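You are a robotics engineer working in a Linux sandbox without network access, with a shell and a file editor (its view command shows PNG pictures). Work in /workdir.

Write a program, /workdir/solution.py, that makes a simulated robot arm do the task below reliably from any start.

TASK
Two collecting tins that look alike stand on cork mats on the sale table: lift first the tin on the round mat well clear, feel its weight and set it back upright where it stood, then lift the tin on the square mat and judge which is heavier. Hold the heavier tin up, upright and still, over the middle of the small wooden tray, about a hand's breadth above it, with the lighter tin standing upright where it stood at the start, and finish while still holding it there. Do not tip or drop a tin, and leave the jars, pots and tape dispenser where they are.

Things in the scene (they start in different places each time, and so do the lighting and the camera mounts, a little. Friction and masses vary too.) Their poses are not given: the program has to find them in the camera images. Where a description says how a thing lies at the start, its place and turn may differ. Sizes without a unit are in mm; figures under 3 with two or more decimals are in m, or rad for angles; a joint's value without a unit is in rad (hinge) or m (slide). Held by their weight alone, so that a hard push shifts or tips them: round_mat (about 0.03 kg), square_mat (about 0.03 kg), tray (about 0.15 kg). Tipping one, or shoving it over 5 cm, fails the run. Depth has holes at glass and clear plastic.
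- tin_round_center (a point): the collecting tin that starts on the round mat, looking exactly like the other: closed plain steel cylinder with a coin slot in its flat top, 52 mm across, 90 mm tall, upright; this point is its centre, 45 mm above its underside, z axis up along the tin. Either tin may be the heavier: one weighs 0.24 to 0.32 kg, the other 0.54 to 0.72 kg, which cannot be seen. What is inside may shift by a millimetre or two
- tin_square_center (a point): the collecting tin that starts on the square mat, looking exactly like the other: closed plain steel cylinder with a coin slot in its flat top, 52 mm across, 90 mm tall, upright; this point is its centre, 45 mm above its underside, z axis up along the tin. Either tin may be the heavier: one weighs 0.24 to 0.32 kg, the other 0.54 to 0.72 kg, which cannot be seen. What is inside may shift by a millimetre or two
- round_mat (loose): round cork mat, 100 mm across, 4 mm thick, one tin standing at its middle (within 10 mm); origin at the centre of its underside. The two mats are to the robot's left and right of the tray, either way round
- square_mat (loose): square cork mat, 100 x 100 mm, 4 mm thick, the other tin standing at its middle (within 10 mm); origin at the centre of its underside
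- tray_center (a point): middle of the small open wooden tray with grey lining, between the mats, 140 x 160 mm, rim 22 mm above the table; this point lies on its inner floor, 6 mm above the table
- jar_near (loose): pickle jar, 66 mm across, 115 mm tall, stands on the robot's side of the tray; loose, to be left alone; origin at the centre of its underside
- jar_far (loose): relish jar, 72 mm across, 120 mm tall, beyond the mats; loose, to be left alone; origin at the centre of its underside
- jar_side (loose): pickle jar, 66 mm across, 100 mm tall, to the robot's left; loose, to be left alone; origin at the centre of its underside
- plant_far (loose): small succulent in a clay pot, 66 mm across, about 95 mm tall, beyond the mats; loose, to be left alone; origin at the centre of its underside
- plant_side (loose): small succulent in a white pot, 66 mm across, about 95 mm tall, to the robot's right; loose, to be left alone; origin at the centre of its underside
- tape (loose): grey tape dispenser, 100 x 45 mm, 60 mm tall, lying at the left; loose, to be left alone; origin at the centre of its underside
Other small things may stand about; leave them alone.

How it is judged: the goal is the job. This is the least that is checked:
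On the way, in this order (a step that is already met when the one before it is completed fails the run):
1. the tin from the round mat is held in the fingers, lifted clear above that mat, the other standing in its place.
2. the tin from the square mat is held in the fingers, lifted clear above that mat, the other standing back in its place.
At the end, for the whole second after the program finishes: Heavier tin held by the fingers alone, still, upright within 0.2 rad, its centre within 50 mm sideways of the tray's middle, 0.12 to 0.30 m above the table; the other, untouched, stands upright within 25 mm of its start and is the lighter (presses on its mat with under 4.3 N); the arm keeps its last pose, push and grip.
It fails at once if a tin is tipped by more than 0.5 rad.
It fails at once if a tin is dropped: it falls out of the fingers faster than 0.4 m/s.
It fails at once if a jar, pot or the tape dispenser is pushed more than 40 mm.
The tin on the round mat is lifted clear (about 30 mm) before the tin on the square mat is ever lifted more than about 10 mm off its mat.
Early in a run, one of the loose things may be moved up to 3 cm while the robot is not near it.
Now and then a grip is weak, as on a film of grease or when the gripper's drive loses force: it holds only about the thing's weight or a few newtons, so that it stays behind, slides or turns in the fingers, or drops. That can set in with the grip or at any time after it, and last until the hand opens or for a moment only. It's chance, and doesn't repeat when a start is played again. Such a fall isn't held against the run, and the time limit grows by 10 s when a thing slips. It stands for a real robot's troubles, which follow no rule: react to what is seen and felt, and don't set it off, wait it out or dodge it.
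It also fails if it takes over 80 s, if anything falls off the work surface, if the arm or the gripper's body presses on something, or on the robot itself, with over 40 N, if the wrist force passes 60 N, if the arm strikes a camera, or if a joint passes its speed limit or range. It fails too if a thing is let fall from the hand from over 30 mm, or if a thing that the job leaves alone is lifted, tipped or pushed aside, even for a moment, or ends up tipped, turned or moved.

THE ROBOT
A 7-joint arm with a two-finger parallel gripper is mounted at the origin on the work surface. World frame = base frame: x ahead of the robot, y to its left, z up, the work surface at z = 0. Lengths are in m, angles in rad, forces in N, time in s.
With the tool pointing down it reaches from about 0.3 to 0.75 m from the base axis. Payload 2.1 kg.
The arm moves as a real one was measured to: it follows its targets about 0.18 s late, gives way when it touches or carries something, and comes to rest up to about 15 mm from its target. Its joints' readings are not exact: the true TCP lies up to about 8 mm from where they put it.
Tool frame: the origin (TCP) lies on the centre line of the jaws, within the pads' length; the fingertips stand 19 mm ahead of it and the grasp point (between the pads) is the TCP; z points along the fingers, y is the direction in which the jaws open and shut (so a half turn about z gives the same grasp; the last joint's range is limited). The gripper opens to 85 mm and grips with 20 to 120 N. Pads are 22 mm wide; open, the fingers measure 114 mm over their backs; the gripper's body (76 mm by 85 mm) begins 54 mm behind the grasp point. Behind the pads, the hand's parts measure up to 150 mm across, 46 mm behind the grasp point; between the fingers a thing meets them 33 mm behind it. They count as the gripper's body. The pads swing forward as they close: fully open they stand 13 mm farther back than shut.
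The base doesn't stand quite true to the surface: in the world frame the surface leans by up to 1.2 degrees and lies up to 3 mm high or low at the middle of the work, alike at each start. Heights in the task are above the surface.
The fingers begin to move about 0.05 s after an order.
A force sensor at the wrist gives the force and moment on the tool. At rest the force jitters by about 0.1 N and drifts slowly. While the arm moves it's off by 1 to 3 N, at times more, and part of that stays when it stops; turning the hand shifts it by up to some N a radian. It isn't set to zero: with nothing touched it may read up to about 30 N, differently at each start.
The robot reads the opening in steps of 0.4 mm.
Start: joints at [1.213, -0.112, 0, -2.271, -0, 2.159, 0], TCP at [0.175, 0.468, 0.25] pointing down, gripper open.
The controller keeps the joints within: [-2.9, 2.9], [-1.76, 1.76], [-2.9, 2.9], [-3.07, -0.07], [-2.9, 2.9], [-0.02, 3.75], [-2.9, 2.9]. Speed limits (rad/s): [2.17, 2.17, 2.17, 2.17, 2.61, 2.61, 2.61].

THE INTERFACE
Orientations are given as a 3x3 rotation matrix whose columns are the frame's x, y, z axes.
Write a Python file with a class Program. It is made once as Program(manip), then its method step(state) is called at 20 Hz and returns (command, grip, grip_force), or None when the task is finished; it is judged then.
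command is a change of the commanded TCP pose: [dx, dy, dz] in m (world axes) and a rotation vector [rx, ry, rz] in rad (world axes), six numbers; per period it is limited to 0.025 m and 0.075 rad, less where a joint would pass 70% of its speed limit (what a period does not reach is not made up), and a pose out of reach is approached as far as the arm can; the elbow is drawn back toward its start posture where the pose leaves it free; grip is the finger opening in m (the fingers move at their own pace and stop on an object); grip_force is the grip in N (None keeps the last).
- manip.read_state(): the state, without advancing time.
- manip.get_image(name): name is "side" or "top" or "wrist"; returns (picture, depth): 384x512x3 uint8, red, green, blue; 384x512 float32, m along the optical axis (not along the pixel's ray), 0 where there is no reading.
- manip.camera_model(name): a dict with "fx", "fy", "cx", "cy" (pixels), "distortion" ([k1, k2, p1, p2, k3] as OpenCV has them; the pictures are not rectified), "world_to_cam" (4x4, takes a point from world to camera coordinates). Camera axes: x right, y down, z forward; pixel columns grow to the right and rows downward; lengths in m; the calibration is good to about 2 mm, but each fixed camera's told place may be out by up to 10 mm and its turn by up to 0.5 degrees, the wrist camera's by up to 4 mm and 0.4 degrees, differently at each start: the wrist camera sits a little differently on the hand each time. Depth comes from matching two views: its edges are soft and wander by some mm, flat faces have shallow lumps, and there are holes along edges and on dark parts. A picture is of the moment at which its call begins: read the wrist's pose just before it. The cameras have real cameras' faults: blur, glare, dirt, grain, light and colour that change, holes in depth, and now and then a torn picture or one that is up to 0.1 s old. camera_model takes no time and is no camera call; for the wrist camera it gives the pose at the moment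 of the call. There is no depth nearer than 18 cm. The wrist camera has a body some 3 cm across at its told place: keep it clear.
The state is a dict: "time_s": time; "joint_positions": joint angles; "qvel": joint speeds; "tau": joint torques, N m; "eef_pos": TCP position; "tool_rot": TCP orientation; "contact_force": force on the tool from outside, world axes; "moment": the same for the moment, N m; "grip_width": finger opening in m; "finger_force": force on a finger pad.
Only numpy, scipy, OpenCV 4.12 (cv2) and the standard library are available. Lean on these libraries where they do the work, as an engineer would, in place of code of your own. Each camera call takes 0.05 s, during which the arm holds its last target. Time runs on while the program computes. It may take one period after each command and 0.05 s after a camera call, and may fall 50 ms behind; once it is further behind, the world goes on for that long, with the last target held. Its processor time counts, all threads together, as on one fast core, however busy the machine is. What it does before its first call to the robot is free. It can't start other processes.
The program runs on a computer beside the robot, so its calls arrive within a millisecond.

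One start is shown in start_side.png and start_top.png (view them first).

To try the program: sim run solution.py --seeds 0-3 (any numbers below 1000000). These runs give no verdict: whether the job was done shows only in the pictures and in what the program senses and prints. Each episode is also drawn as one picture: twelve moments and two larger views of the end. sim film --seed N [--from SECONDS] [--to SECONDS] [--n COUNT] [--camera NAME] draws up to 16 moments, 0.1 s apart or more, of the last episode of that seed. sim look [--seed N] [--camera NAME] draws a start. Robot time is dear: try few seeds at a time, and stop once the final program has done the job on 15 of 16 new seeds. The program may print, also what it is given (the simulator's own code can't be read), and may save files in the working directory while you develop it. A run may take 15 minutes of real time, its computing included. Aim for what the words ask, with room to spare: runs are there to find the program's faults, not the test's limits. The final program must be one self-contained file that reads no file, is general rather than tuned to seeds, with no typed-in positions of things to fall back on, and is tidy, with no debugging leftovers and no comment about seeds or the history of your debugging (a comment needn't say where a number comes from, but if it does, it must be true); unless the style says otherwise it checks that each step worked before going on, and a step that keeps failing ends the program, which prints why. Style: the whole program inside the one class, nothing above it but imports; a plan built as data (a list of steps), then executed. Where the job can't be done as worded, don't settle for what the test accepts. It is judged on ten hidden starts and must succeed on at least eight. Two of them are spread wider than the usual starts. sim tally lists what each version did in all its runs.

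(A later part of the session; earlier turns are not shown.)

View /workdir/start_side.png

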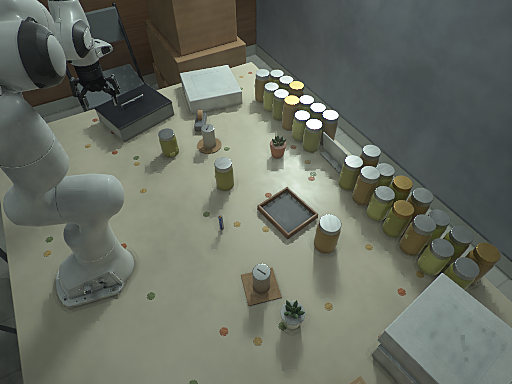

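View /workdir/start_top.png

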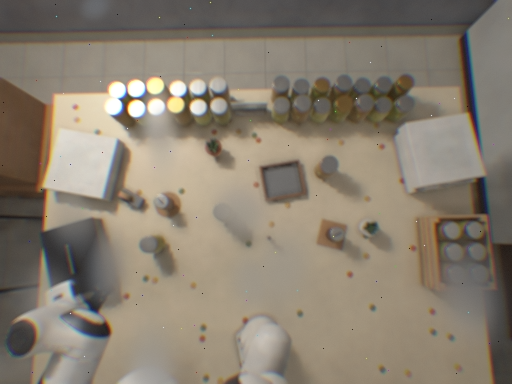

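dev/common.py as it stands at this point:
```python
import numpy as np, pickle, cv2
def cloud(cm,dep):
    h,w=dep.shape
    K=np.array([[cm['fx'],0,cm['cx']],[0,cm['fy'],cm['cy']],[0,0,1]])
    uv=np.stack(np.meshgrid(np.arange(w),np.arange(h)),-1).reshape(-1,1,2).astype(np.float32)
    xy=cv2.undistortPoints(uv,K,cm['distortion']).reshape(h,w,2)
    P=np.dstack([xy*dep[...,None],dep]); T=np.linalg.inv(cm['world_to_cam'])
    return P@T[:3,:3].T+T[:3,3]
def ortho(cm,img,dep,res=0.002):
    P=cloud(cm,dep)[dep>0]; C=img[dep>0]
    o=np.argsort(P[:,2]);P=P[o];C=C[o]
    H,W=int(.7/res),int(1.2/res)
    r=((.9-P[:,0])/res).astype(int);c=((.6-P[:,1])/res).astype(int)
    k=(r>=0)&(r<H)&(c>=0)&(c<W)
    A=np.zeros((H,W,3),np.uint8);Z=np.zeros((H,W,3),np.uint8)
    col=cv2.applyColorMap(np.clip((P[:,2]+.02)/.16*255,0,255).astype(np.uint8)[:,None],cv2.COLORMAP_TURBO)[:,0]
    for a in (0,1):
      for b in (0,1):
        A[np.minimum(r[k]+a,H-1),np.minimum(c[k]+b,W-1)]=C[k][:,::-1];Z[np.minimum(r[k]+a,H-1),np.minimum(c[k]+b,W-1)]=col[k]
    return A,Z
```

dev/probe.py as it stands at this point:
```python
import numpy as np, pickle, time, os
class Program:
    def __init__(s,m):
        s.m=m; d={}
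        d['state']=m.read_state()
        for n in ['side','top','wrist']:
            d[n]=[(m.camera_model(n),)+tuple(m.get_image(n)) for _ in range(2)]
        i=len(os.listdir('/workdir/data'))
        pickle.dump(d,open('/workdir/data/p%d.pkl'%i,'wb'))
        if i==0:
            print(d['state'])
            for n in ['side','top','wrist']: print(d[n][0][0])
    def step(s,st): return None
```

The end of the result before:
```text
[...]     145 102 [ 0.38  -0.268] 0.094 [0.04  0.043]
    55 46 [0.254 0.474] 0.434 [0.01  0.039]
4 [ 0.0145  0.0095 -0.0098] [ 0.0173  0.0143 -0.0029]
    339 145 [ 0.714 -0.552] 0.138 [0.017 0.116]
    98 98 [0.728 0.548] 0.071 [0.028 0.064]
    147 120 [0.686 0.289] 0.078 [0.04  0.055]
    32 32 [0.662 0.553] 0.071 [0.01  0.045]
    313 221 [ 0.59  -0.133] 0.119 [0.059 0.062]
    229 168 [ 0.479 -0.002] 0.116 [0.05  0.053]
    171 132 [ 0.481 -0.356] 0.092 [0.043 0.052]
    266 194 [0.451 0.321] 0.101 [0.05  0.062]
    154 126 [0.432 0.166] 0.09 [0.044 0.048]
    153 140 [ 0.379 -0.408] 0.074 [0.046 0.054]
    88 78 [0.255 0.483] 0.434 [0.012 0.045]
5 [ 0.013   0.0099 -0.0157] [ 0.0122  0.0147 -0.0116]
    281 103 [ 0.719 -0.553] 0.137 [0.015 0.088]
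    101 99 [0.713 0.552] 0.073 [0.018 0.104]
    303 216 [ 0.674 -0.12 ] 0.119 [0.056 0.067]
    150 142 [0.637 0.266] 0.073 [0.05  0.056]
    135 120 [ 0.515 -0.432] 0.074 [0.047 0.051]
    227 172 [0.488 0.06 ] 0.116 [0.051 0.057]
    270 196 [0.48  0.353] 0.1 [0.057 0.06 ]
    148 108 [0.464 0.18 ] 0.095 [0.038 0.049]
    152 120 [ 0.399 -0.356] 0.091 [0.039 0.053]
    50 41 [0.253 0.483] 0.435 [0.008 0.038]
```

```bash
cd /workdir; cat > dev/exp1.py <<'E'
import numpy as np, pickle, os, cv2
from scipy import ndimage
from scipy.spatial.transform import Rotation as Rot
exec(open('/workdir/dev/common.py').read())
def plane(P):
    P=P[(P[:,0]>.2)&(P[:,0]<.8)&(abs(P[:,1])<.55)&(abs(P[:,2])<.05)][::7]
    A=np.c_[P[:,:2],np.ones(len(P))];k=np.ones(len(P),bool)
    for t in (.02,.01,.006,.004,.004):
        c=np.linalg.lstsq(A[k],P[k,2],rcond=None)[0];k=abs(A@c-P[:,2])<t
    return c
def R(p): return np.array([[np.cos(p),np.sin(p),0],[np.sin(p),-np.cos(p),0],[0,0,-1]])
class Program:
    def __init__(s,m):
        s.m=m;s.st=m.read_state();s.p=s.st['eef_pos'].copy();r=s.st['tool_rot'];s.yaw=np.arctan2(r[1,0],r[0,0]);s.g=.085;s.log=[];s.im=[];s.gen=s.run();s.tag=''
    def step(s,st):
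        s.st=st;s.log.append(dict(st,cmd=s.p.copy(),tag=s.tag))
        d=next(s.gen,None)
        if d is None:
            pickle.dump((s.log,s.im),open('/workdir/data/e%d.pkl'%len([f for f in os.listdir('/workdir/data') if f[0]=='e']),'wb'));return None
        return d,s.g,60
    def wait(s,t):
        for _ in range(int(t*20)): yield np.zeros(6)
    def move(s,p,yaw=None,v=.3):
        yaw=s.yaw if yaw is None else yaw
        d=np.r_[np.array(p)-s.p,0,0,yaw-s.yaw];T=max(np.linalg.norm(d[:3])/v*1.57,abs(d[5])/1.1*1.57,.4);n=int(T*20)
        for u in np.diff(.5-.5*np.cos(np.linspace(0,np.pi,n+1))):
            s.p=s.p+u*d[:3];s.yaw+=u*d[5];yield u*d
    def settle(s,p):
        for _ in range(3):
            yield from s.wait(.5)
            e=p-s.st['eef_pos'];print('err',(e*1e3).round(1),'rot',Rot.from_matrix(R(s.yaw)@s.st['tool_rot'].T).as_rotvec().round(3))
            if np.linalg.norm(e)<.002:break
            yield from s.move(s.p+e)
    def shot(s,n):
        cm=s.m.camera_model(n);r=(cm,)+tuple(s.m.get_image(n));s.im.append((n,s.tag,s.st,r));return r
    def run(s):
        cm,img,dep=s.shot('top');s.shot('side')
        P=cloud(cm,dep);c=plane(P[dep>0]);h=P[...,2]-P[...,:2]@c[:2]-c[2]
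        m=(dep>0)&(h>.06)&(P[...,0]>.25)&(P[...,0]<.8)&(abs(P[...,1])<.5)
        L,n=ndimage.label(m);T=[]
        for j in range(1,n+1):
            k=L==j
            if k.sum()<30: continue
            t=np.percentile(h[k],80);kk=k&(h>t-.012)
            if .085<t<.098:T.append(P[kk][:,:2].mean(0))
        for xy in sorted(T,key=lambda a:-a[1]):
            s.tag='hover';p=np.r_[xy,.215];yield from s.move(p,np.arctan2(xy[1],xy[0]));yield from s.settle(p)
            cm,img,dep=s.shot('wrist');P=cloud(cm,dep);c=plane(P[dep>0]);h=P[...,2]-P[...,:2]@c[:2]-c[2]
            k=(dep>0)&(abs(h-.094)<.01)&(np.linalg.norm(P[...,:2]-xy,axis=-1)<.05)
            q=np.median(P[k],0);q[:2]=cv2.minEnclosingCircle(P[k][:,:2].astype(np.float32))[0];print('tin',xy,q,P[k].mean(0),c,np.median(h[k]))
            s.tag='down';p=q-[0,0,.018];yield from s.move(s.p+p+[0,0,.05]-s.st['eef_pos']);yield from s.settle(p+[0,0,.05]);s.shot('wrist');yield from s.move(s.p-[0,0,.05],v=.1);yield from s.settle(p)
            s.tag='open';yield from s.wait(.5);s.shot('wrist')
            s.tag='close';s.g=0;yield from s.wait(1.2);s.shot('wrist')
            s.tag='lift';yield from s.move(s.p+[0,0,.07],v=.12)
            s.tag='held';yield from s.wait(1.5);s.shot('wrist');s.shot('side')
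            s.tag='lower';yield from s.move(s.p-[0,0,.07],v=.06);yield from s.wait(.7)
            s.tag='rel';s.g=.085;yield from s.wait(1)
            s.tag='up';yield from s.move(s.p+[0,0,.07],v=.12)
            s.tag='empty';yield from s.wait(1.2)
            s.tag='up2';yield from s.move(s.p+[0,0,.07])
E
sim run dev/exp1.py --seeds 1,4; ls pics data; python3 -c "import matplotlib"
```

```text
seed 1: ran (42.18 s, 0.23 s of it while the program computed)
  peaks (forces smoothed over 0.04 s; joint_speed as a share of its limit): {'wrist_N': 12.26, 'joint_speed': 0.3}
  printed:
    err [ 4.7  4.3 -0.4] rot [ 0.003 -0.001 -0.009]
    err [-0.6  0.9 -0.1] rot [ 0.007  0.004 -0.01 ]
    tin [0.44534276 0.26206605] [0.46428353 0.24386527 0.09795269] [0.46271641 0.24292578 0.0978136 ] [ 0.03487457  0.00351885 -0.01161333] 0.09256356587209151
    err [-4.7 -2.3  4.9] rot [0.025 0.001 0.016]
    err [-6.1 -4.6 -1. ] rot [0.013 0.007 0.016]
    err [-0.5 -1.3 -0.3] rot [ 0.011 -0.001  0.019]
    err [ 5.4  2.  -4.3] rot [ 0.013 -0.002  0.018]
    err [ 4.7  2.  -2. ] rot [ 0.01  -0.001  0.019]
    err [2.5 1.  0.1] rot [ 0.008 -0.001  0.02 ]
    err [ 3.7 -0.6  0.2] rot [ 0.016  0.005 -0.021]
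    err [ 0.1 -0.3 -0.2] rot [ 0.015  0.006 -0.02 ]
    tin [ 0.457274   -0.29669704] [ 0.46795118 -0.32494622  0.09335191] [ 0.46517003 -0.32246925  0.09314551] [ 0.01897552 -0.00927373 -0.01133693] 0.09285533087152166
    err [-0.1 -0.4  3.4] rot [ 0.015 -0.014  0.015]
    err [-3.4  0.1  1.5] rot [ 0.009 -0.004  0.016]
    err [-3.8  0.8 -0.3] rot [0.004 0.004 0.02 ]
    err [ 1.3 -1.7 -5.5] rot [-0.007 -0.005  0.023]
    err [ 1.2 -1.1 -2.7] rot [-0.008 -0.003  0.023]
    err [ 1.3 -0.8  0.1] rot [-0.008 -0.003  0.021]
seed 4: ran (42.76 s, 0.06 s of it while the program computed)
  peaks (forces smoothed over 0.04 s; joint_speed as a share of its limit): {'wrist_N': 11.08, 'joint_speed': 0.3}
  printed:
    err [ 4.9  4.2 -0.4] rot [ 0.006  0.    -0.019]
    err [-0.4  1.  -0.1] rot [ 0.011  0.004 -0.018]
    tin [0.46389281 0.17930632] [0.47712594 0.17451152 0.09528905] [0.47465398 0.17372872 0.09513077] [ 0.03186059  0.00292229 -0.0127118 ] 0.09236529950759947
    err [-3.9 -2.3  5.2] rot [ 0.024 -0.003  0.015]
    err [-6.1 -3.4 -0.8] rot [0.014 0.006 0.017]
    err [-2.6 -1.8 -0.5] rot [0.011 0.001 0.019]
    err [ 7.1  2.6 -4.4] rot [ 0.013 -0.004  0.02 ]
    err [ 6.4  2.  -1.8] rot [ 0.01  -0.002  0.02 ]
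    err [0.6 0.1 0.1] rot [ 0.008 -0.     0.021]
    err [ 3.2 -1.7  0.1] rot [ 0.02   0.001 -0.004]
    err [ 0.5  0.1 -0.2] rot [ 0.02   0.    -0.005]
    tin [ 0.39979495 -0.35512729] [ 0.40776563 -0.36845368  0.08980535] [ 0.40533    -0.36714965  0.08963366] [ 0.01630045 -0.00957443 -0.01274012] 0.09241204468406111
    err [-0.6 -0.   5. ] rot [ 0.01  -0.02   0.016]
    err [-3.5  0.8 -0.2] rot [ 0.009 -0.006  0.017]
    err [-3.1  1.2 -0.2] rot [ 0.004 -0.001  0.021]
    err [ 1.6 -2.  -5.5] rot [-0.005 -0.007  0.023]
    err [ 1.2 -1.8 -2.6] rot [-0.006 -0.004  0.024]
    err [ 1.2 -1.6  0.1] rot [-0.007 -0.002  0.026]
seed 1 drawn, picture: /workdir/pics/film_8_1.png
seed 4 drawn, picture: /workdir/pics/film_8_4.png
2 run
data:
e0.pkl
e1.pkl
p0.pkl
p1.pkl
p2.pkl
p3.pkl
p4.pkl
p5.pkl

pics:
a.png
b.png
c.png
film_8_1.png
film_8_4.png
Traceback (most recent call last):
  File "<string>", line 1, in <module>
    import matplotlib
ModuleNotFoundError: No module named 'matplotlib'
```

```bash
cd /workdir; cat > dev/v2.py <<'E'
from common import *
import sys
rows=[]
for i in range(2):
    log,im=pickle.load(open(f'data/e{i}.pkl','rb'))
    w=[x for x in im if x[0]=='wrist']
    for j in (0,5):
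        dep=w[j][3][2]
        D=cv2.applyColorMap(np.clip((dep-.2)/.2*255,0,255).astype(np.uint8),cv2.COLORMAP_TURBO);D[dep==0]=0
        rows.append(np.hstack([w[j][3][1][...,::-1],D,w[j+2][3][1][...,::-1],w[j+4][3][1][...,::-1]]))
    if i==0:
      f0=log[0]['contact_force']
      for s in log[::3]:
        if s['tag'] not in('hover','down'): print('%.2f %6s'%(s['time_s'],s['tag']),(s['contact_force']-f0).round(2),(s['moment']-log[0]['moment']).round(2),(s['eef_pos']*1e3).round(1),((s['cmd']-s['eef_pos'])*1e3).round(1),round(s['grip_width']*1e3,1),round(s['finger_force'],1),s['tau'][[1,3]].round(2))
cv2.imwrite('pics/a.png',np.vstack(rows))
E
python3 dev/v2.py
```

View /workdir/pics/a.png

View /workdir/pics/film_8_1.png

```text
0.00        [0. 0. 0.] [0. 0. 0.] [175.3 468.7 251.1] [0. 0. 0.] 85.3 0.0 [-26.18  22.13]
9.95   open [-0.27  2.12  0.08] [0.07 0.02 0.02] [476.5 174.5  77.2] [ 5.9  2.4 -2.6] 84.9 0.0 [-31.52  18.42]
10.10   open [-0.22  2.32  0.07] [0.08 0.02 0.02] [476.6 174.5  77.3] [ 5.9  2.3 -2.6] 84.9 0.0 [-31.52  18.41]
10.25   open [-0.25  2.31  0.09] [0.08 0.02 0.04] [476.5 174.6  77.3] [ 5.9  2.3 -2.6] 84.9 0.0 [-31.5   18.45]
10.40   open [-0.26  2.42  0.13] [0.05 0.01 0.01] [476.5 174.6  77.3] [ 5.9  2.3 -2.6] 84.9 0.0 [-31.52  18.44]
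10.60  close [-0.23  2.25  0.07] [0.06 0.01 0.01] [476.5 174.6  77.3] [ 5.9  2.2 -2.6] 72.8 0.0 [-31.5   18.44]
10.75  close [-2.01  1.77  7.44] [-0.07  0.42  0.01] [476.7 175.1  77.5] [ 5.7  1.7 -2.8] 51.2 16.7 [-31.3   18.02]
10.90  close [-0.65  2.65  1.08] [0.09 0.08 0.02] [477.4 175.7  77.8] [ 5.   1.1 -3.2] 50.5 62.9 [-31.42  18.14]
11.05  close [-0.53  2.71  1.03] [0.1  0.07 0.01] [477.4 175.7  77.8] [ 5.   1.1 -3.2] 50.5 62.9 [-31.42  18.13]
11.20  close [-0.5   2.68  0.99] [0.09 0.09 0.02] [477.4 175.7  77.8] [ 5.   1.1 -3.2] 50.5 62.9 [-31.42  18.13]
11.35  close [-0.6   2.58  1.15] [0.09 0.09 0.02] [477.5 175.7  77.8] [ 5.   1.1 -3.2] 50.5 63.0 [-31.42  18.14]
11.50  close [-0.56  2.6   1.35] [0.07 0.09 0.03] [477.5 175.7  77.8] [ 5.   1.1 -3.2] 50.5 63.0 [-31.41  18.14]
11.65  close [-0.59  2.51  1.29] [0.06 0.1  0.02] [477.5 175.7  77.8] [ 5.   1.1 -3.2] 50.5 63.0 [-31.4   18.12]
11.85   lift [-0.76  2.53  0.98] [0.03 0.13 0.02] [477.5 175.7  77.8] [4.9 1.1 1.5] 50.5 63.0 [-31.9   18.37]
12.00   lift [-0.39  2.35 -2.96] [0.08 0.03 0.01] [477.7 175.7  78. ] [ 4.7  1.1 14.2] 50.5 62.6 [-34.48  19.65]
12.15   lift [-0.47  2.35 -3.94] [ 0.07 -0.01  0.03] [479.1 176.   80.3] [ 3.3  0.9 29.3] 50.5 62.6 [-37.21  20.46]
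12.30   lift [-0.65  2.29 -4.22] [ 0.08 -0.04  0.02] [481.3 176.7  91.8] [ 1.1  0.1 35.4] 50.5 62.6 [-36.6   20.49]
12.45   lift [-0.07  2.34 -3.08] [ 0.08 -0.05  0.02] [483.  177.5 110.4] [-0.5 -0.7 29.5] 50.5 62.6 [-34.39  20.33]
12.60   lift [-0.23  2.84 -2.44] [ 0.08 -0.02  0.02] [483.1 177.8 127.3] [-0.7 -0.9 17.3] 50.5 62.6 [-32.57  20.42]
12.75   held [-0.61  2.39 -2.29] [0.06 0.02 0.02] [482.5 177.7 135.7] [-0.  -0.8  8.9] 50.5 62.6 [-32.21  20.57]
12.90   held [-0.23  2.35 -2.84] [ 0.07 -0.    0.01] [482.  177.5 136.5] [ 0.4 -0.7  8.1] 50.5 62.6 [-32.84  20.89]
13.05   held [-0.26  2.4  -2.99] [0.06 0.   0.03] [481.9 177.4 136.4] [ 0.5 -0.6  8.2] 50.5 62.6 [-32.83  20.86]
13.20   held [-0.22  2.39 -3.02] [ 0.05 -0.01  0.02] [481.9 177.4 136.4] [ 0.6 -0.6  8.2] 50.5 62.6 [-32.83  20.85]
13.35   held [-0.28  2.36 -3.02] [ 0.07 -0.01  0.03] [481.9 177.4 136.4] [ 0.6 -0.6  8.2] 50.5 62.6 [-32.82  20.88]
13.50   held [-0.3   2.42 -3.15] [ 0.06 -0.    0.03] [481.9 177.4 136.4] [ 0.6 -0.6  8.2] 50.5 62.6 [-32.84  20.88]
13.65   held [-0.26  2.41 -3.06] [ 0.07 -0.    0.02] [481.9 177.4 136.4] [ 0.6 -0.6  8.2] 50.5 62.6 [-32.85  20.88]
13.80   held [-0.24  2.48 -3.  ] [ 0.06 -0.01  0.03] [481.9 177.4 136.4] [ 0.6 -0.6  8.2] 50.5 62.6 [-32.83  20.87]
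13.95   held [-0.3   2.5  -2.99] [0.05 0.02 0.02] [481.9 177.4 136.4] [ 0.6 -0.6  8.2] 50.5 62.6 [-32.82  20.87]
14.10   held [-0.31  2.43 -3.02] [ 0.08 -0.01  0.01] [481.9 177.4 136.4] [ 0.6 -0.6  8.2] 50.5 62.6 [-32.81  20.88]
14.35  lower [-0.18  2.43 -3.01] [ 0.06 -0.    0.02] [481.9 177.5 136.4] [ 0.6 -0.6  7. ] 50.5 62.6 [-32.7   20.78]
14.50  lower [-0.32  2.41 -2.99] [ 0.06 -0.    0.04] [481.9 177.4 136.4] [ 0.6 -0.6  3.5] 50.5 62.6 [-32.03  20.34]
14.65  lower [-0.22  2.53 -2.73] [ 0.05 -0.03  0.04] [481.8 177.4 136.3] [ 0.6 -0.6 -1.9] 50.5 62.6 [-31.02  19.63]
14.80  lower [-0.12  2.09 -2.35] [ 0.07 -0.04  0.01] [480.9 177.  133.7] [ 1.5 -0.2 -6.5] 50.5 62.6 [-30.94  19.42]
14.95  lower [-0.4   2.33 -2.72] [ 0.06 -0.01  0.03] [479.9 176.6 127.7] [ 2.5  0.2 -9.1] 50.5 62.6 [-31.33  19.04]
15.10  lower [-0.31  2.47 -2.92] [ 0.06 -0.05  0.  ] [480.5 176.8 119.5] [ 1.9  0.1 -9.9] 50.5 62.6 [-31.93  18.62]
15.25  lower [-0.01  2.17 -2.67] [ 0.07 -0.05  0.03] [481.2 176.9 110.2] [ 1.2 -0.1 -9.6] 50.5 62.6 [-32.56  18.32]
15.40  lower [-0.1   2.07 -2.86] [ 0.09 -0.05  0.02] [481.6 177.  100.7] [ 0.8 -0.1 -8.6] 50.5 62.6 [-33.06  18.08]
15.55  lower [-0.25  2.13 -2.92] [ 0.08 -0.05  0.01] [481.7 177.   91.9] [ 0.7 -0.1 -7. ] 50.5 62.6 [-33.45  17.82]
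15.70  lower [-0.43  2.27 -2.8 ] [ 0.09 -0.05  0.02] [481.8 176.9  84.3] [ 0.6 -0.1 -5. ] 50.5 62.6 [-33.75  17.59]
15.85  lower [-0.36  2.27 -2.77] [ 0.07 -0.03  0.01] [481.9 177.   78.3] [ 0.5 -0.1 -2.5] 50.5 62.6 [-34.02  17.41]
16.00  lower [-1.64  1.83  1.2 ] [-0.1   0.33  0.01] [482.4 177.2  78.1] [ 0.  -0.4 -3.4] 50.5 63.0 [-32.37  16.65]
16.15  lower [-1.72  1.91  1.38] [-0.07  0.36  0.02] [482.4 177.2  78.1] [ 0.  -0.4 -3.4] 50.5 63.0 [-32.32  16.62]
16.30  lower [-1.69  1.91  1.34] [-0.07  0.37  0.02] [482.4 177.2  78.1] [ 0.  -0.3 -3.4] 50.5 63.0 [-32.31  16.62]
16.45  lower [-1.73  1.93  1.32] [-0.07  0.37  0.  ] [482.4 177.2  78.1] [ 0.  -0.3 -3.4] 50.5 63.0 [-32.31  16.63]
16.60  lower [-1.68  1.96  1.36] [-0.06  0.37  0.03] [482.4 177.2  78.1] [ 0.  -0.3 -3.4] 50.5 63.0 [-32.3   16.63]
16.75    rel [-1.76  1.88  1.45] [-0.07  0.36  0.02] [482.4 177.2  78.1] [ 0.  -0.3 -3.4] 50.5 63.0 [-32.3   16.63]
16.90    rel [-0.43  2.3   0.16] [ 0.06 -0.01  0.02] [483.4 177.5  78. ] [-0.9 -0.6 -3.3] 70.6 0.0 [-32.26  16.42]
17.05    rel [-0.38  2.36  0.21] [0.08 0.01 0.02] [483.8 177.6  78.1] [-1.3 -0.8 -3.5] 84.9 0.0 [-32.25  16.42]
17.20    rel [-0.62  2.37  0.16] [0.06 0.   0.02] [483.8 177.6  78.1] [-1.4 -0.8 -3.5] 84.9 0.0 [-32.23  16.43]
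17.35    rel [-0.56  2.37  0.24] [0.07 0.01 0.01] [483.8 177.6  78.1] [-1.4 -0.8 -3.5] 84.9 0.0 [-32.22  16.44]
17.50    rel [-0.43  2.35  0.11] [0.07 0.01 0.03] [483.8 177.6  78.1] [-1.4 -0.8 -3.5] 84.9 0.0 [-32.24  16.43]
17.65    rel [-0.52  2.39  0.12] [0.07 0.01 0.02] [483.8 177.6  78.1] [-1.4 -0.8 -3.5] 84.9 0.0 [-32.26  16.44]
17.80     up [-0.5   2.36  0.13] [0.08 0.01 0.02] [483.8 177.6  78.1] [-1.4 -0.8 -1.4] 84.9 0.0 [-32.37  16.5 ]
17.95     up [-0.48  2.35  0.18] [0.06 0.01 0.02] [483.8 177.6  78.1] [-1.3 -0.8  9. ] 84.9 0.0 [-34.34  17.53]
18.10     up [-0.16  2.13 -0.51] [ 0.06 -0.    0.02] [484.8 178.1  80.5] [-2.4 -1.2 23.1] 84.9 0.0 [-36.1   18.58]
18.25     up [-0.25  2.07 -1.21] [0.07 0.02 0.03] [485.8 178.5  91.7] [-3.3 -1.7 29.9] 84.9 0.0 [-35.41  19.44]
18.40     up [-0.86  2.15  0.09] [0.06 0.03 0.02] [485.4 178.6 110.1] [-3.  -1.7 26.3] 84.9 0.0 [-33.16  19.53]
18.55     up [-0.71  2.16  0.52] [0.05 0.02 0.04] [484.9 178.6 128.4] [-2.5 -1.7 15.7] 84.9 0.0 [-31.27  19.5 ]
18.70  empty [-0.7   2.45  0.73] [0.05 0.05 0.02] [484.1 178.4 139.4] [-1.7 -1.5  5.2] 84.9 0.0 [-30.47  19.63]
18.85  empty [-0.29  2.49 -0.31] [0.07 0.04 0.03] [483.7 178.2 141.7] [-1.3 -1.4  2.9] 84.9 0.0 [-31.19  19.95]
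19.00  empty [-0.36  2.43  0.  ] [0.04 0.04 0.03] [483.5 178.1 141.6] [-1.1 -1.3  3. ] 84.9 0.0 [-31.22  19.99]
19.15  empty [-0.34  2.41  0.09] [0.06 0.05 0.02] [483.5 178.1 141.6] [-1.  -1.3  3. ] 84.9 0.0 [-31.21  20.  ]
19.30  empty [-0.27  2.39 -0.04] [0.06 0.03 0.01] [483.5 178.1 141.6] [-1.  -1.3  3. ] 84.9 0.0 [-31.2   19.97]
19.45  empty [-0.43  2.41 -0.02] [0.05 0.03 0.04] [483.5 178.1 141.6] [-1.  -1.3  3. ] 84.9 0.0 [-31.21  19.99]
19.60  empty [-0.38  2.42  0.06] [0.06 0.06 0.01] [483.5 178.1 141.6] [-1.  -1.3  3. ] 84.9 0.0 [-31.22  19.96]
19.75  empty [-0.28  2.51  0.06] [0.04 0.03 0.03] [483.5 178.1 141.6] [-1.  -1.3  3. ] 84.9 0.0 [-31.23  19.98]
19.90    up2 [-0.3   2.5   0.07] [0.07 0.02 0.02] [483.4 178.1 141.6] [-1.  -1.2 13.3] 84.9 0.0 [-31.82  20.39]
20.05    up2 [-0.11  2.05 -1.96] [0.02 0.04 0.02] [483.2 178.  146.2] [-0.7 -1.2 46.8] 84.9 0.0 [-35.88  22.99]
20.20    up2 [ 0.35  2.35 -0.25] [ 0.07 -0.    0.02] [485.2 178.9 172.9] [-2.7 -2.1 41.7] 84.9 0.0 [-32.82  21.79]
31.31   open [ 1.77  4.45 -0.01] [ 0.09 -0.03  0.24] [ 406.4 -367.1   71.7] [ 1.8 -6.3 -3.5] 84.9 0.0 [-34.87  18.92]
31.46   open [ 1.77  4.5  -0.06] [ 0.09 -0.05  0.25] [ 406.4 -367.2   71.7] [ 1.9 -6.3 -3.5] 84.9 0.0 [-34.87  18.92]
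31.61   open [ 1.82  4.52 -0.05] [ 0.11 -0.05  0.25] [ 406.4 -367.1   71.7] [ 1.8 -6.3 -3.5] 84.9 0.0 [-34.87  18.91]
31.81  close [ 1.75  4.55 -0.03] [ 0.11 -0.05  0.25] [ 406.4 -367.2   71.7] [ 1.8 -6.3 -3.5] 79.4 0.0 [-34.87  18.92]
31.96  close [2.05 5.2  1.36] [ 0.37 -0.21  0.25] [ 406.4 -367.2   71.7] [ 1.8 -6.3 -3.5] 58.6 1.0 [-34.87  18.95]
32.11  close [1.17 5.1  2.95] [ 0.46 -0.02  0.27] [ 407.9 -367.5   72.5] [ 0.3 -6.  -4.2] 51.2 64.4 [-34.63  18.6 ]
32.26  close [1.11 5.07 1.86] [0.43 0.06 0.27] [ 407.9 -367.5   72.5] [ 0.3 -6.  -4.2] 51.2 64.3 [-34.64  18.61]
32.41  close [1.17 5.09 1.89] [0.4  0.06 0.28] [ 407.9 -367.5   72.5] [ 0.3 -6.  -4.2] 51.2 64.3 [-34.64  18.61]
32.56  close [1.11 5.01 1.91] [0.4  0.09 0.28] [ 407.9 -367.5   72.5] [ 0.3 -6.  -4.2] 51.2 64.3 [-34.64  18.6 ]
32.71  close [1.   5.14 1.93] [0.4  0.1  0.29] [ 407.9 -367.5   72.5] [ 0.3 -6.  -4.2] 51.2 64.4 [-34.63  18.61]
32.86  close [0.87 5.2  1.98] [0.4  0.11 0.31] [ 407.9 -367.5   72.5] [ 0.4 -6.  -4.2] 51.2 64.4 [-34.63  18.6 ]
33.06   lift [1.04 5.09 1.98] [0.38 0.11 0.29] [ 407.9 -367.5   72.5] [ 0.4 -5.9 -2.1] 51.2 64.4 [-34.77  18.68]
33.21   lift [0.71 5.42 1.16] [0.45 0.17 0.28] [ 407.9 -367.5   72.5] [ 0.3 -5.9  8.2] 51.2 64.3 [-36.74  19.67]
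33.36   lift [ 1.8   4.39 -5.9 ] [ 0.08 -0.08  0.26] [ 407.9 -367.6   72.8] [ 0.3 -5.9 24.4] 51.2 63.7 [-40.57  21.67]
33.51   lift [ 1.56  4.85 -6.73] [ 0.07 -0.05  0.23] [ 408.  -367.9   77.6] [ 0.3 -5.6 37.6] 51.2 63.6 [-42.2   22.58]
33.66   lift [ 1.91  4.46 -5.42] [ 0.06 -0.08  0.26] [ 409.2 -369.    93.1] [-0.9 -4.5 37. ] 51.2 63.6 [-40.27  22.17]
33.81   lift [ 1.92  4.75 -4.96] [ 0.04 -0.08  0.25] [ 410.2 -369.7  111.8] [-1.9 -3.8 25.9] 51.2 63.7 [-37.83  21.83]
33.96   held [ 1.73  4.24 -4.35] [ 0.07 -0.05  0.26] [ 410.  -369.4  124.1] [-1.8 -4.1 14.2] 51.2 63.7 [-36.64  21.83]
34.11   held [ 2.24  4.35 -5.84] [ 0.05 -0.1   0.24] [ 409.7 -369.1  126.8] [-1.4 -4.4 11.4] 51.2 63.7 [-37.42  22.18]
34.26   held [ 2.    4.41 -5.57] [ 0.07 -0.07  0.25] [ 409.3 -368.9  126.7] [-1.1 -4.5 11.6] 51.2 63.7 [-37.45  22.24]
34.41   held [ 1.85  4.31 -5.57] [ 0.08 -0.07  0.26] [ 409.3 -368.9  126.7] [-1.  -4.6 11.6] 51.2 63.7 [-37.48  22.26]
34.56   held [ 1.98  4.38 -5.44] [ 0.05 -0.06  0.25] [ 409.3 -368.9  126.7] [-1.  -4.6 11.6] 51.2 63.7 [-37.48  22.23]
34.71   held [ 1.94  4.35 -5.37] [ 0.05 -0.06  0.25] [ 409.3 -368.9  126.7] [-1.  -4.6 11.6] 51.2 63.7 [-37.46  22.24]
34.86   held [ 2.02  4.4  -5.7 ] [ 0.08 -0.06  0.24] [ 409.3 -368.9  126.7] [-1.  -4.6 11.6] 51.2 63.7 [-37.47  22.24]
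35.01   held [ 2.02  4.26 -5.57] [ 0.05 -0.07  0.26] [ 409.3 -368.9  126.7] [-1.  -4.6 11.6] 51.2 63.7 [-37.49  22.24]
35.16   held [ 2.05  4.45 -5.56] [ 0.05 -0.07  0.24] [ 409.3 -368.9  126.7] [-1.  -4.6 11.6] 51.2 63.7 [-37.46  22.24]
35.31   held [ 2.    4.29 -5.53] [ 0.06 -0.05  0.25] [ 409.3 -368.9  126.7] [-1.  -4.6 11.6] 51.2 63.7 [-37.48  22.24]
35.56  lower [ 1.94  4.3  -5.53] [ 0.07 -0.07  0.27] [ 409.3 -368.9  126.7] [-1.  -4.6 11.1] 51.2 63.7 [-37.45  22.22]
35.71  lower [ 1.9   4.36 -5.56] [ 0.07 -0.06  0.25] [ 409.3 -368.9  126.7] [-1.  -4.6  8.3] 51.2 63.7 [-36.93  21.9 ]
35.86  lower [ 2.01  4.31 -5.29] [ 0.05 -0.05  0.24] [ 409.2 -368.9  126.6] [-1.  -4.6  3.5] 51.2 63.7 [-35.95  21.26]
36.01  lower [ 2.18  4.01 -4.94] [ 0.05 -0.08  0.25] [ 408.7 -368.4  124.7] [-0.4 -5.  -1.4] 51.2 63.7 [-35.67  20.94]
36.16  lower [ 1.86  4.34 -5.22] [ 0.05 -0.07  0.27] [ 407.4 -367.4  119.4] [ 0.8 -6.1 -4.2] 51.2 63.7 [-36.01  20.81]
36.31  lower [ 2.22  4.52 -4.9 ] [ 0.03 -0.09  0.25] [ 407.3 -367.5  111.7] [ 0.9 -6.  -5.4] 51.2 63.7 [-36.49  20.43]
36.46  lower [ 1.89  4.4  -5.22] [ 0.04 -0.1   0.28] [ 407.6 -367.9  102.5] [ 0.6 -5.5 -5.3] 51.2 63.7 [-37.09  20.14]
36.61  lower [ 1.85  4.43 -5.15] [ 0.02 -0.11  0.27] [ 407.9 -368.3   93. ] [ 0.3 -5.1 -4.6] 51.2 63.7 [-37.59  19.84]
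36.76  lower [ 2.34  4.36 -5.29] [ 0.02 -0.13  0.25] [ 408.1 -368.6   84. ] [ 0.2 -4.8 -3.3] 51.2 63.7 [-38.   19.6]
36.91  lower [ 2.04  4.47 -5.47] [ 0.03 -0.11  0.26] [ 408.1 -368.8   76. ] [ 0.1 -4.7 -1.4] 51.2 63.7 [-38.34  19.4 ]
37.06  lower [-0.62  6.77  3.93] [0.73 0.62 0.25] [ 408.6 -369.2   72.7] [-0.3 -4.2 -2.4] 51.2 64.5 [-36.36  18.31]
37.21  lower [0.41 5.94 0.89] [0.48 0.33 0.26] [ 408.7 -369.3   72.7] [-0.4 -4.1 -4.3] 51.2 64.2 [-35.42  17.87]
37.36  lower [0.26 5.87 1.17] [0.51 0.35 0.26] [ 408.7 -369.3   72.7] [-0.4 -4.1 -4.5] 51.2 64.2 [-35.24  17.79]
37.51  lower [0.24 5.93 1.3 ] [0.52 0.35 0.26] [ 408.7 -369.3   72.7] [-0.4 -4.1 -4.5] 51.2 64.2 [-35.25  17.79]
37.66  lower [0.21 5.97 1.29] [0.5  0.37 0.26] [ 408.7 -369.3   72.7] [-0.4 -4.1 -4.5] 51.2 64.2 [-35.25  17.78]
37.81  lower [0.25 5.95 1.22] [0.53 0.37 0.25] [ 408.7 -369.3   72.7] [-0.4 -4.1 -4.5] 51.2 64.2 [-35.24  17.79]
37.96  lower [0.21 6.   1.28] [0.51 0.37 0.27] [ 408.7 -369.4   72.7] [-0.4 -4.1 -4.5] 51.2 64.2 [-35.27  17.8 ]
38.11    rel [1.84 4.23 0.17] [ 0.07 -0.06  0.25] [ 409.4 -370.1   72.1] [-1.2 -3.4 -3.8] 64.0 0.0 [-35.45  17.56]
38.26    rel [1.85 4.34 0.21] [ 0.08 -0.04  0.26] [ 410.3 -371.    72. ] [-2.  -2.5 -3.7] 84.2 0.0 [-35.37  17.53]
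38.41    rel [1.87 4.17 0.18] [ 0.08 -0.04  0.26] [ 410.4 -371.2   72. ] [-2.2 -2.3 -3.8] 84.9 0.0 [-35.38  17.57]
38.56    rel [1.86 4.21 0.18] [ 0.07 -0.04  0.26] [ 410.4 -371.2   72. ] [-2.2 -2.3 -3.8] 84.9 0.0 [-35.38  17.56]
38.71    rel [1.94 4.27 0.19] [ 0.07 -0.05  0.24] [ 410.4 -371.2   72. ] [-2.2 -2.3 -3.8] 84.9 0.0 [-35.39  17.55]
38.86    rel [1.86 4.21 0.15] [ 0.09 -0.06  0.25] [ 410.4 -371.2   72. ] [-2.2 -2.3 -3.8] 84.9 0.0 [-35.38  17.57]
39.01     up [1.86 4.33 0.29] [ 0.08 -0.03  0.26] [ 410.4 -371.2   72. ] [-2.2 -2.3 -3.2] 84.9 0.0 [-35.37  17.57]
39.16     up [1.77 4.3  0.14] [ 0.08 -0.05  0.26] [ 410.4 -371.2   72. ] [-2.2 -2.3  4.4] 84.9 0.0 [-36.59  18.19]
39.31     up [ 1.73  4.61 -0.81] [ 0.11 -0.03  0.25] [ 410.8 -371.4   72.9] [-2.5 -2.  18.4] 84.9 0.0 [-39.    19.47]
39.46     up [ 1.68  4.2  -1.06] [ 0.1  -0.04  0.25] [ 412.4 -372.7   81.3] [-4.2 -0.8 28. ] 84.9 0.0 [-39.05  20.12]
39.61     up [ 2.39  4.92 -0.65] [ 0.1  -0.04  0.24] [ 412.8 -372.7   98.2] [-4.6 -0.8 27.5] 84.9 0.0 [-37.07  20.29]
39.76     up [ 1.58  4.98 -0.09] [ 0.12 -0.03  0.26] [ 412.7 -372.2  117.6] [-4.4 -1.2 18.6] 84.9 0.0 [-34.97  20.19]
39.91  empty [1.54 4.33 0.59] [0.11 0.   0.24] [ 412.2 -371.6  131.5] [-4.  -1.8  6.7] 84.9 0.0 [-33.75  20.2 ]
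40.06  empty [1.55 4.47 0.36] [ 0.11 -0.    0.25] [ 411.8 -371.3  136.3] [-3.5 -2.2  2. ] 84.9 0.0 [-34.21  20.45]
40.21  empty [ 1.82  4.4  -0.03] [ 0.09 -0.01  0.26] [ 411.5 -371.1  136.3] [-3.3 -2.3  2. ] 84.9 0.0 [-34.44  20.56]
40.36  empty [ 1.77  4.41 -0.  ] [ 0.11 -0.01  0.25] [ 411.4 -371.1  136.2] [-3.2 -2.3  2. ] 84.9 0.0 [-34.41  20.57]
40.51  empty [ 1.81  4.31 -0.05] [ 0.11 -0.01  0.25] [ 411.4 -371.1  136.2] [-3.2 -2.4  2.1] 84.9 0.0 [-34.42  20.55]
40.66  empty [ 1.85  4.32 -0.08] [ 0.1  -0.02  0.25] [ 411.4 -371.1  136.2] [-3.2 -2.4  2. ] 84.9 0.0 [-34.42  20.54]
40.81  empty [ 1.82  4.35 -0.09] [ 0.09 -0.02  0.26] [ 411.4 -371.1  136.2] [-3.2 -2.4  2. ] 84.9 0.0 [-34.4   20.55]
40.96  empty [ 1.93  4.32 -0.02] [ 0.1  -0.01  0.26] [ 411.4 -371.1  136.2] [-3.2 -2.4  2. ] 84.9 0.0 [-34.4   20.56]
41.11    up2 [1.84 4.35 0.04] [ 0.1  -0.02  0.25] [ 411.4 -371.1  136.2] [-3.2 -2.4  4.7] 84.9 0.0 [-34.4   20.54]
41.26    up2 [ 2.09  4.27 -1.55] [0.11 0.   0.26] [ 411.2 -370.9  137.5] [-3.  -2.6 35.8] 84.9 0.0 [-38.22  22.91]
41.41    up2 [ 1.94  4.21 -1.47] [ 0.08 -0.03  0.25] [ 412.2 -371.5  156.1] [-4.  -1.9 49.5] 84.9 0.0 [-38.27  23.27]
```

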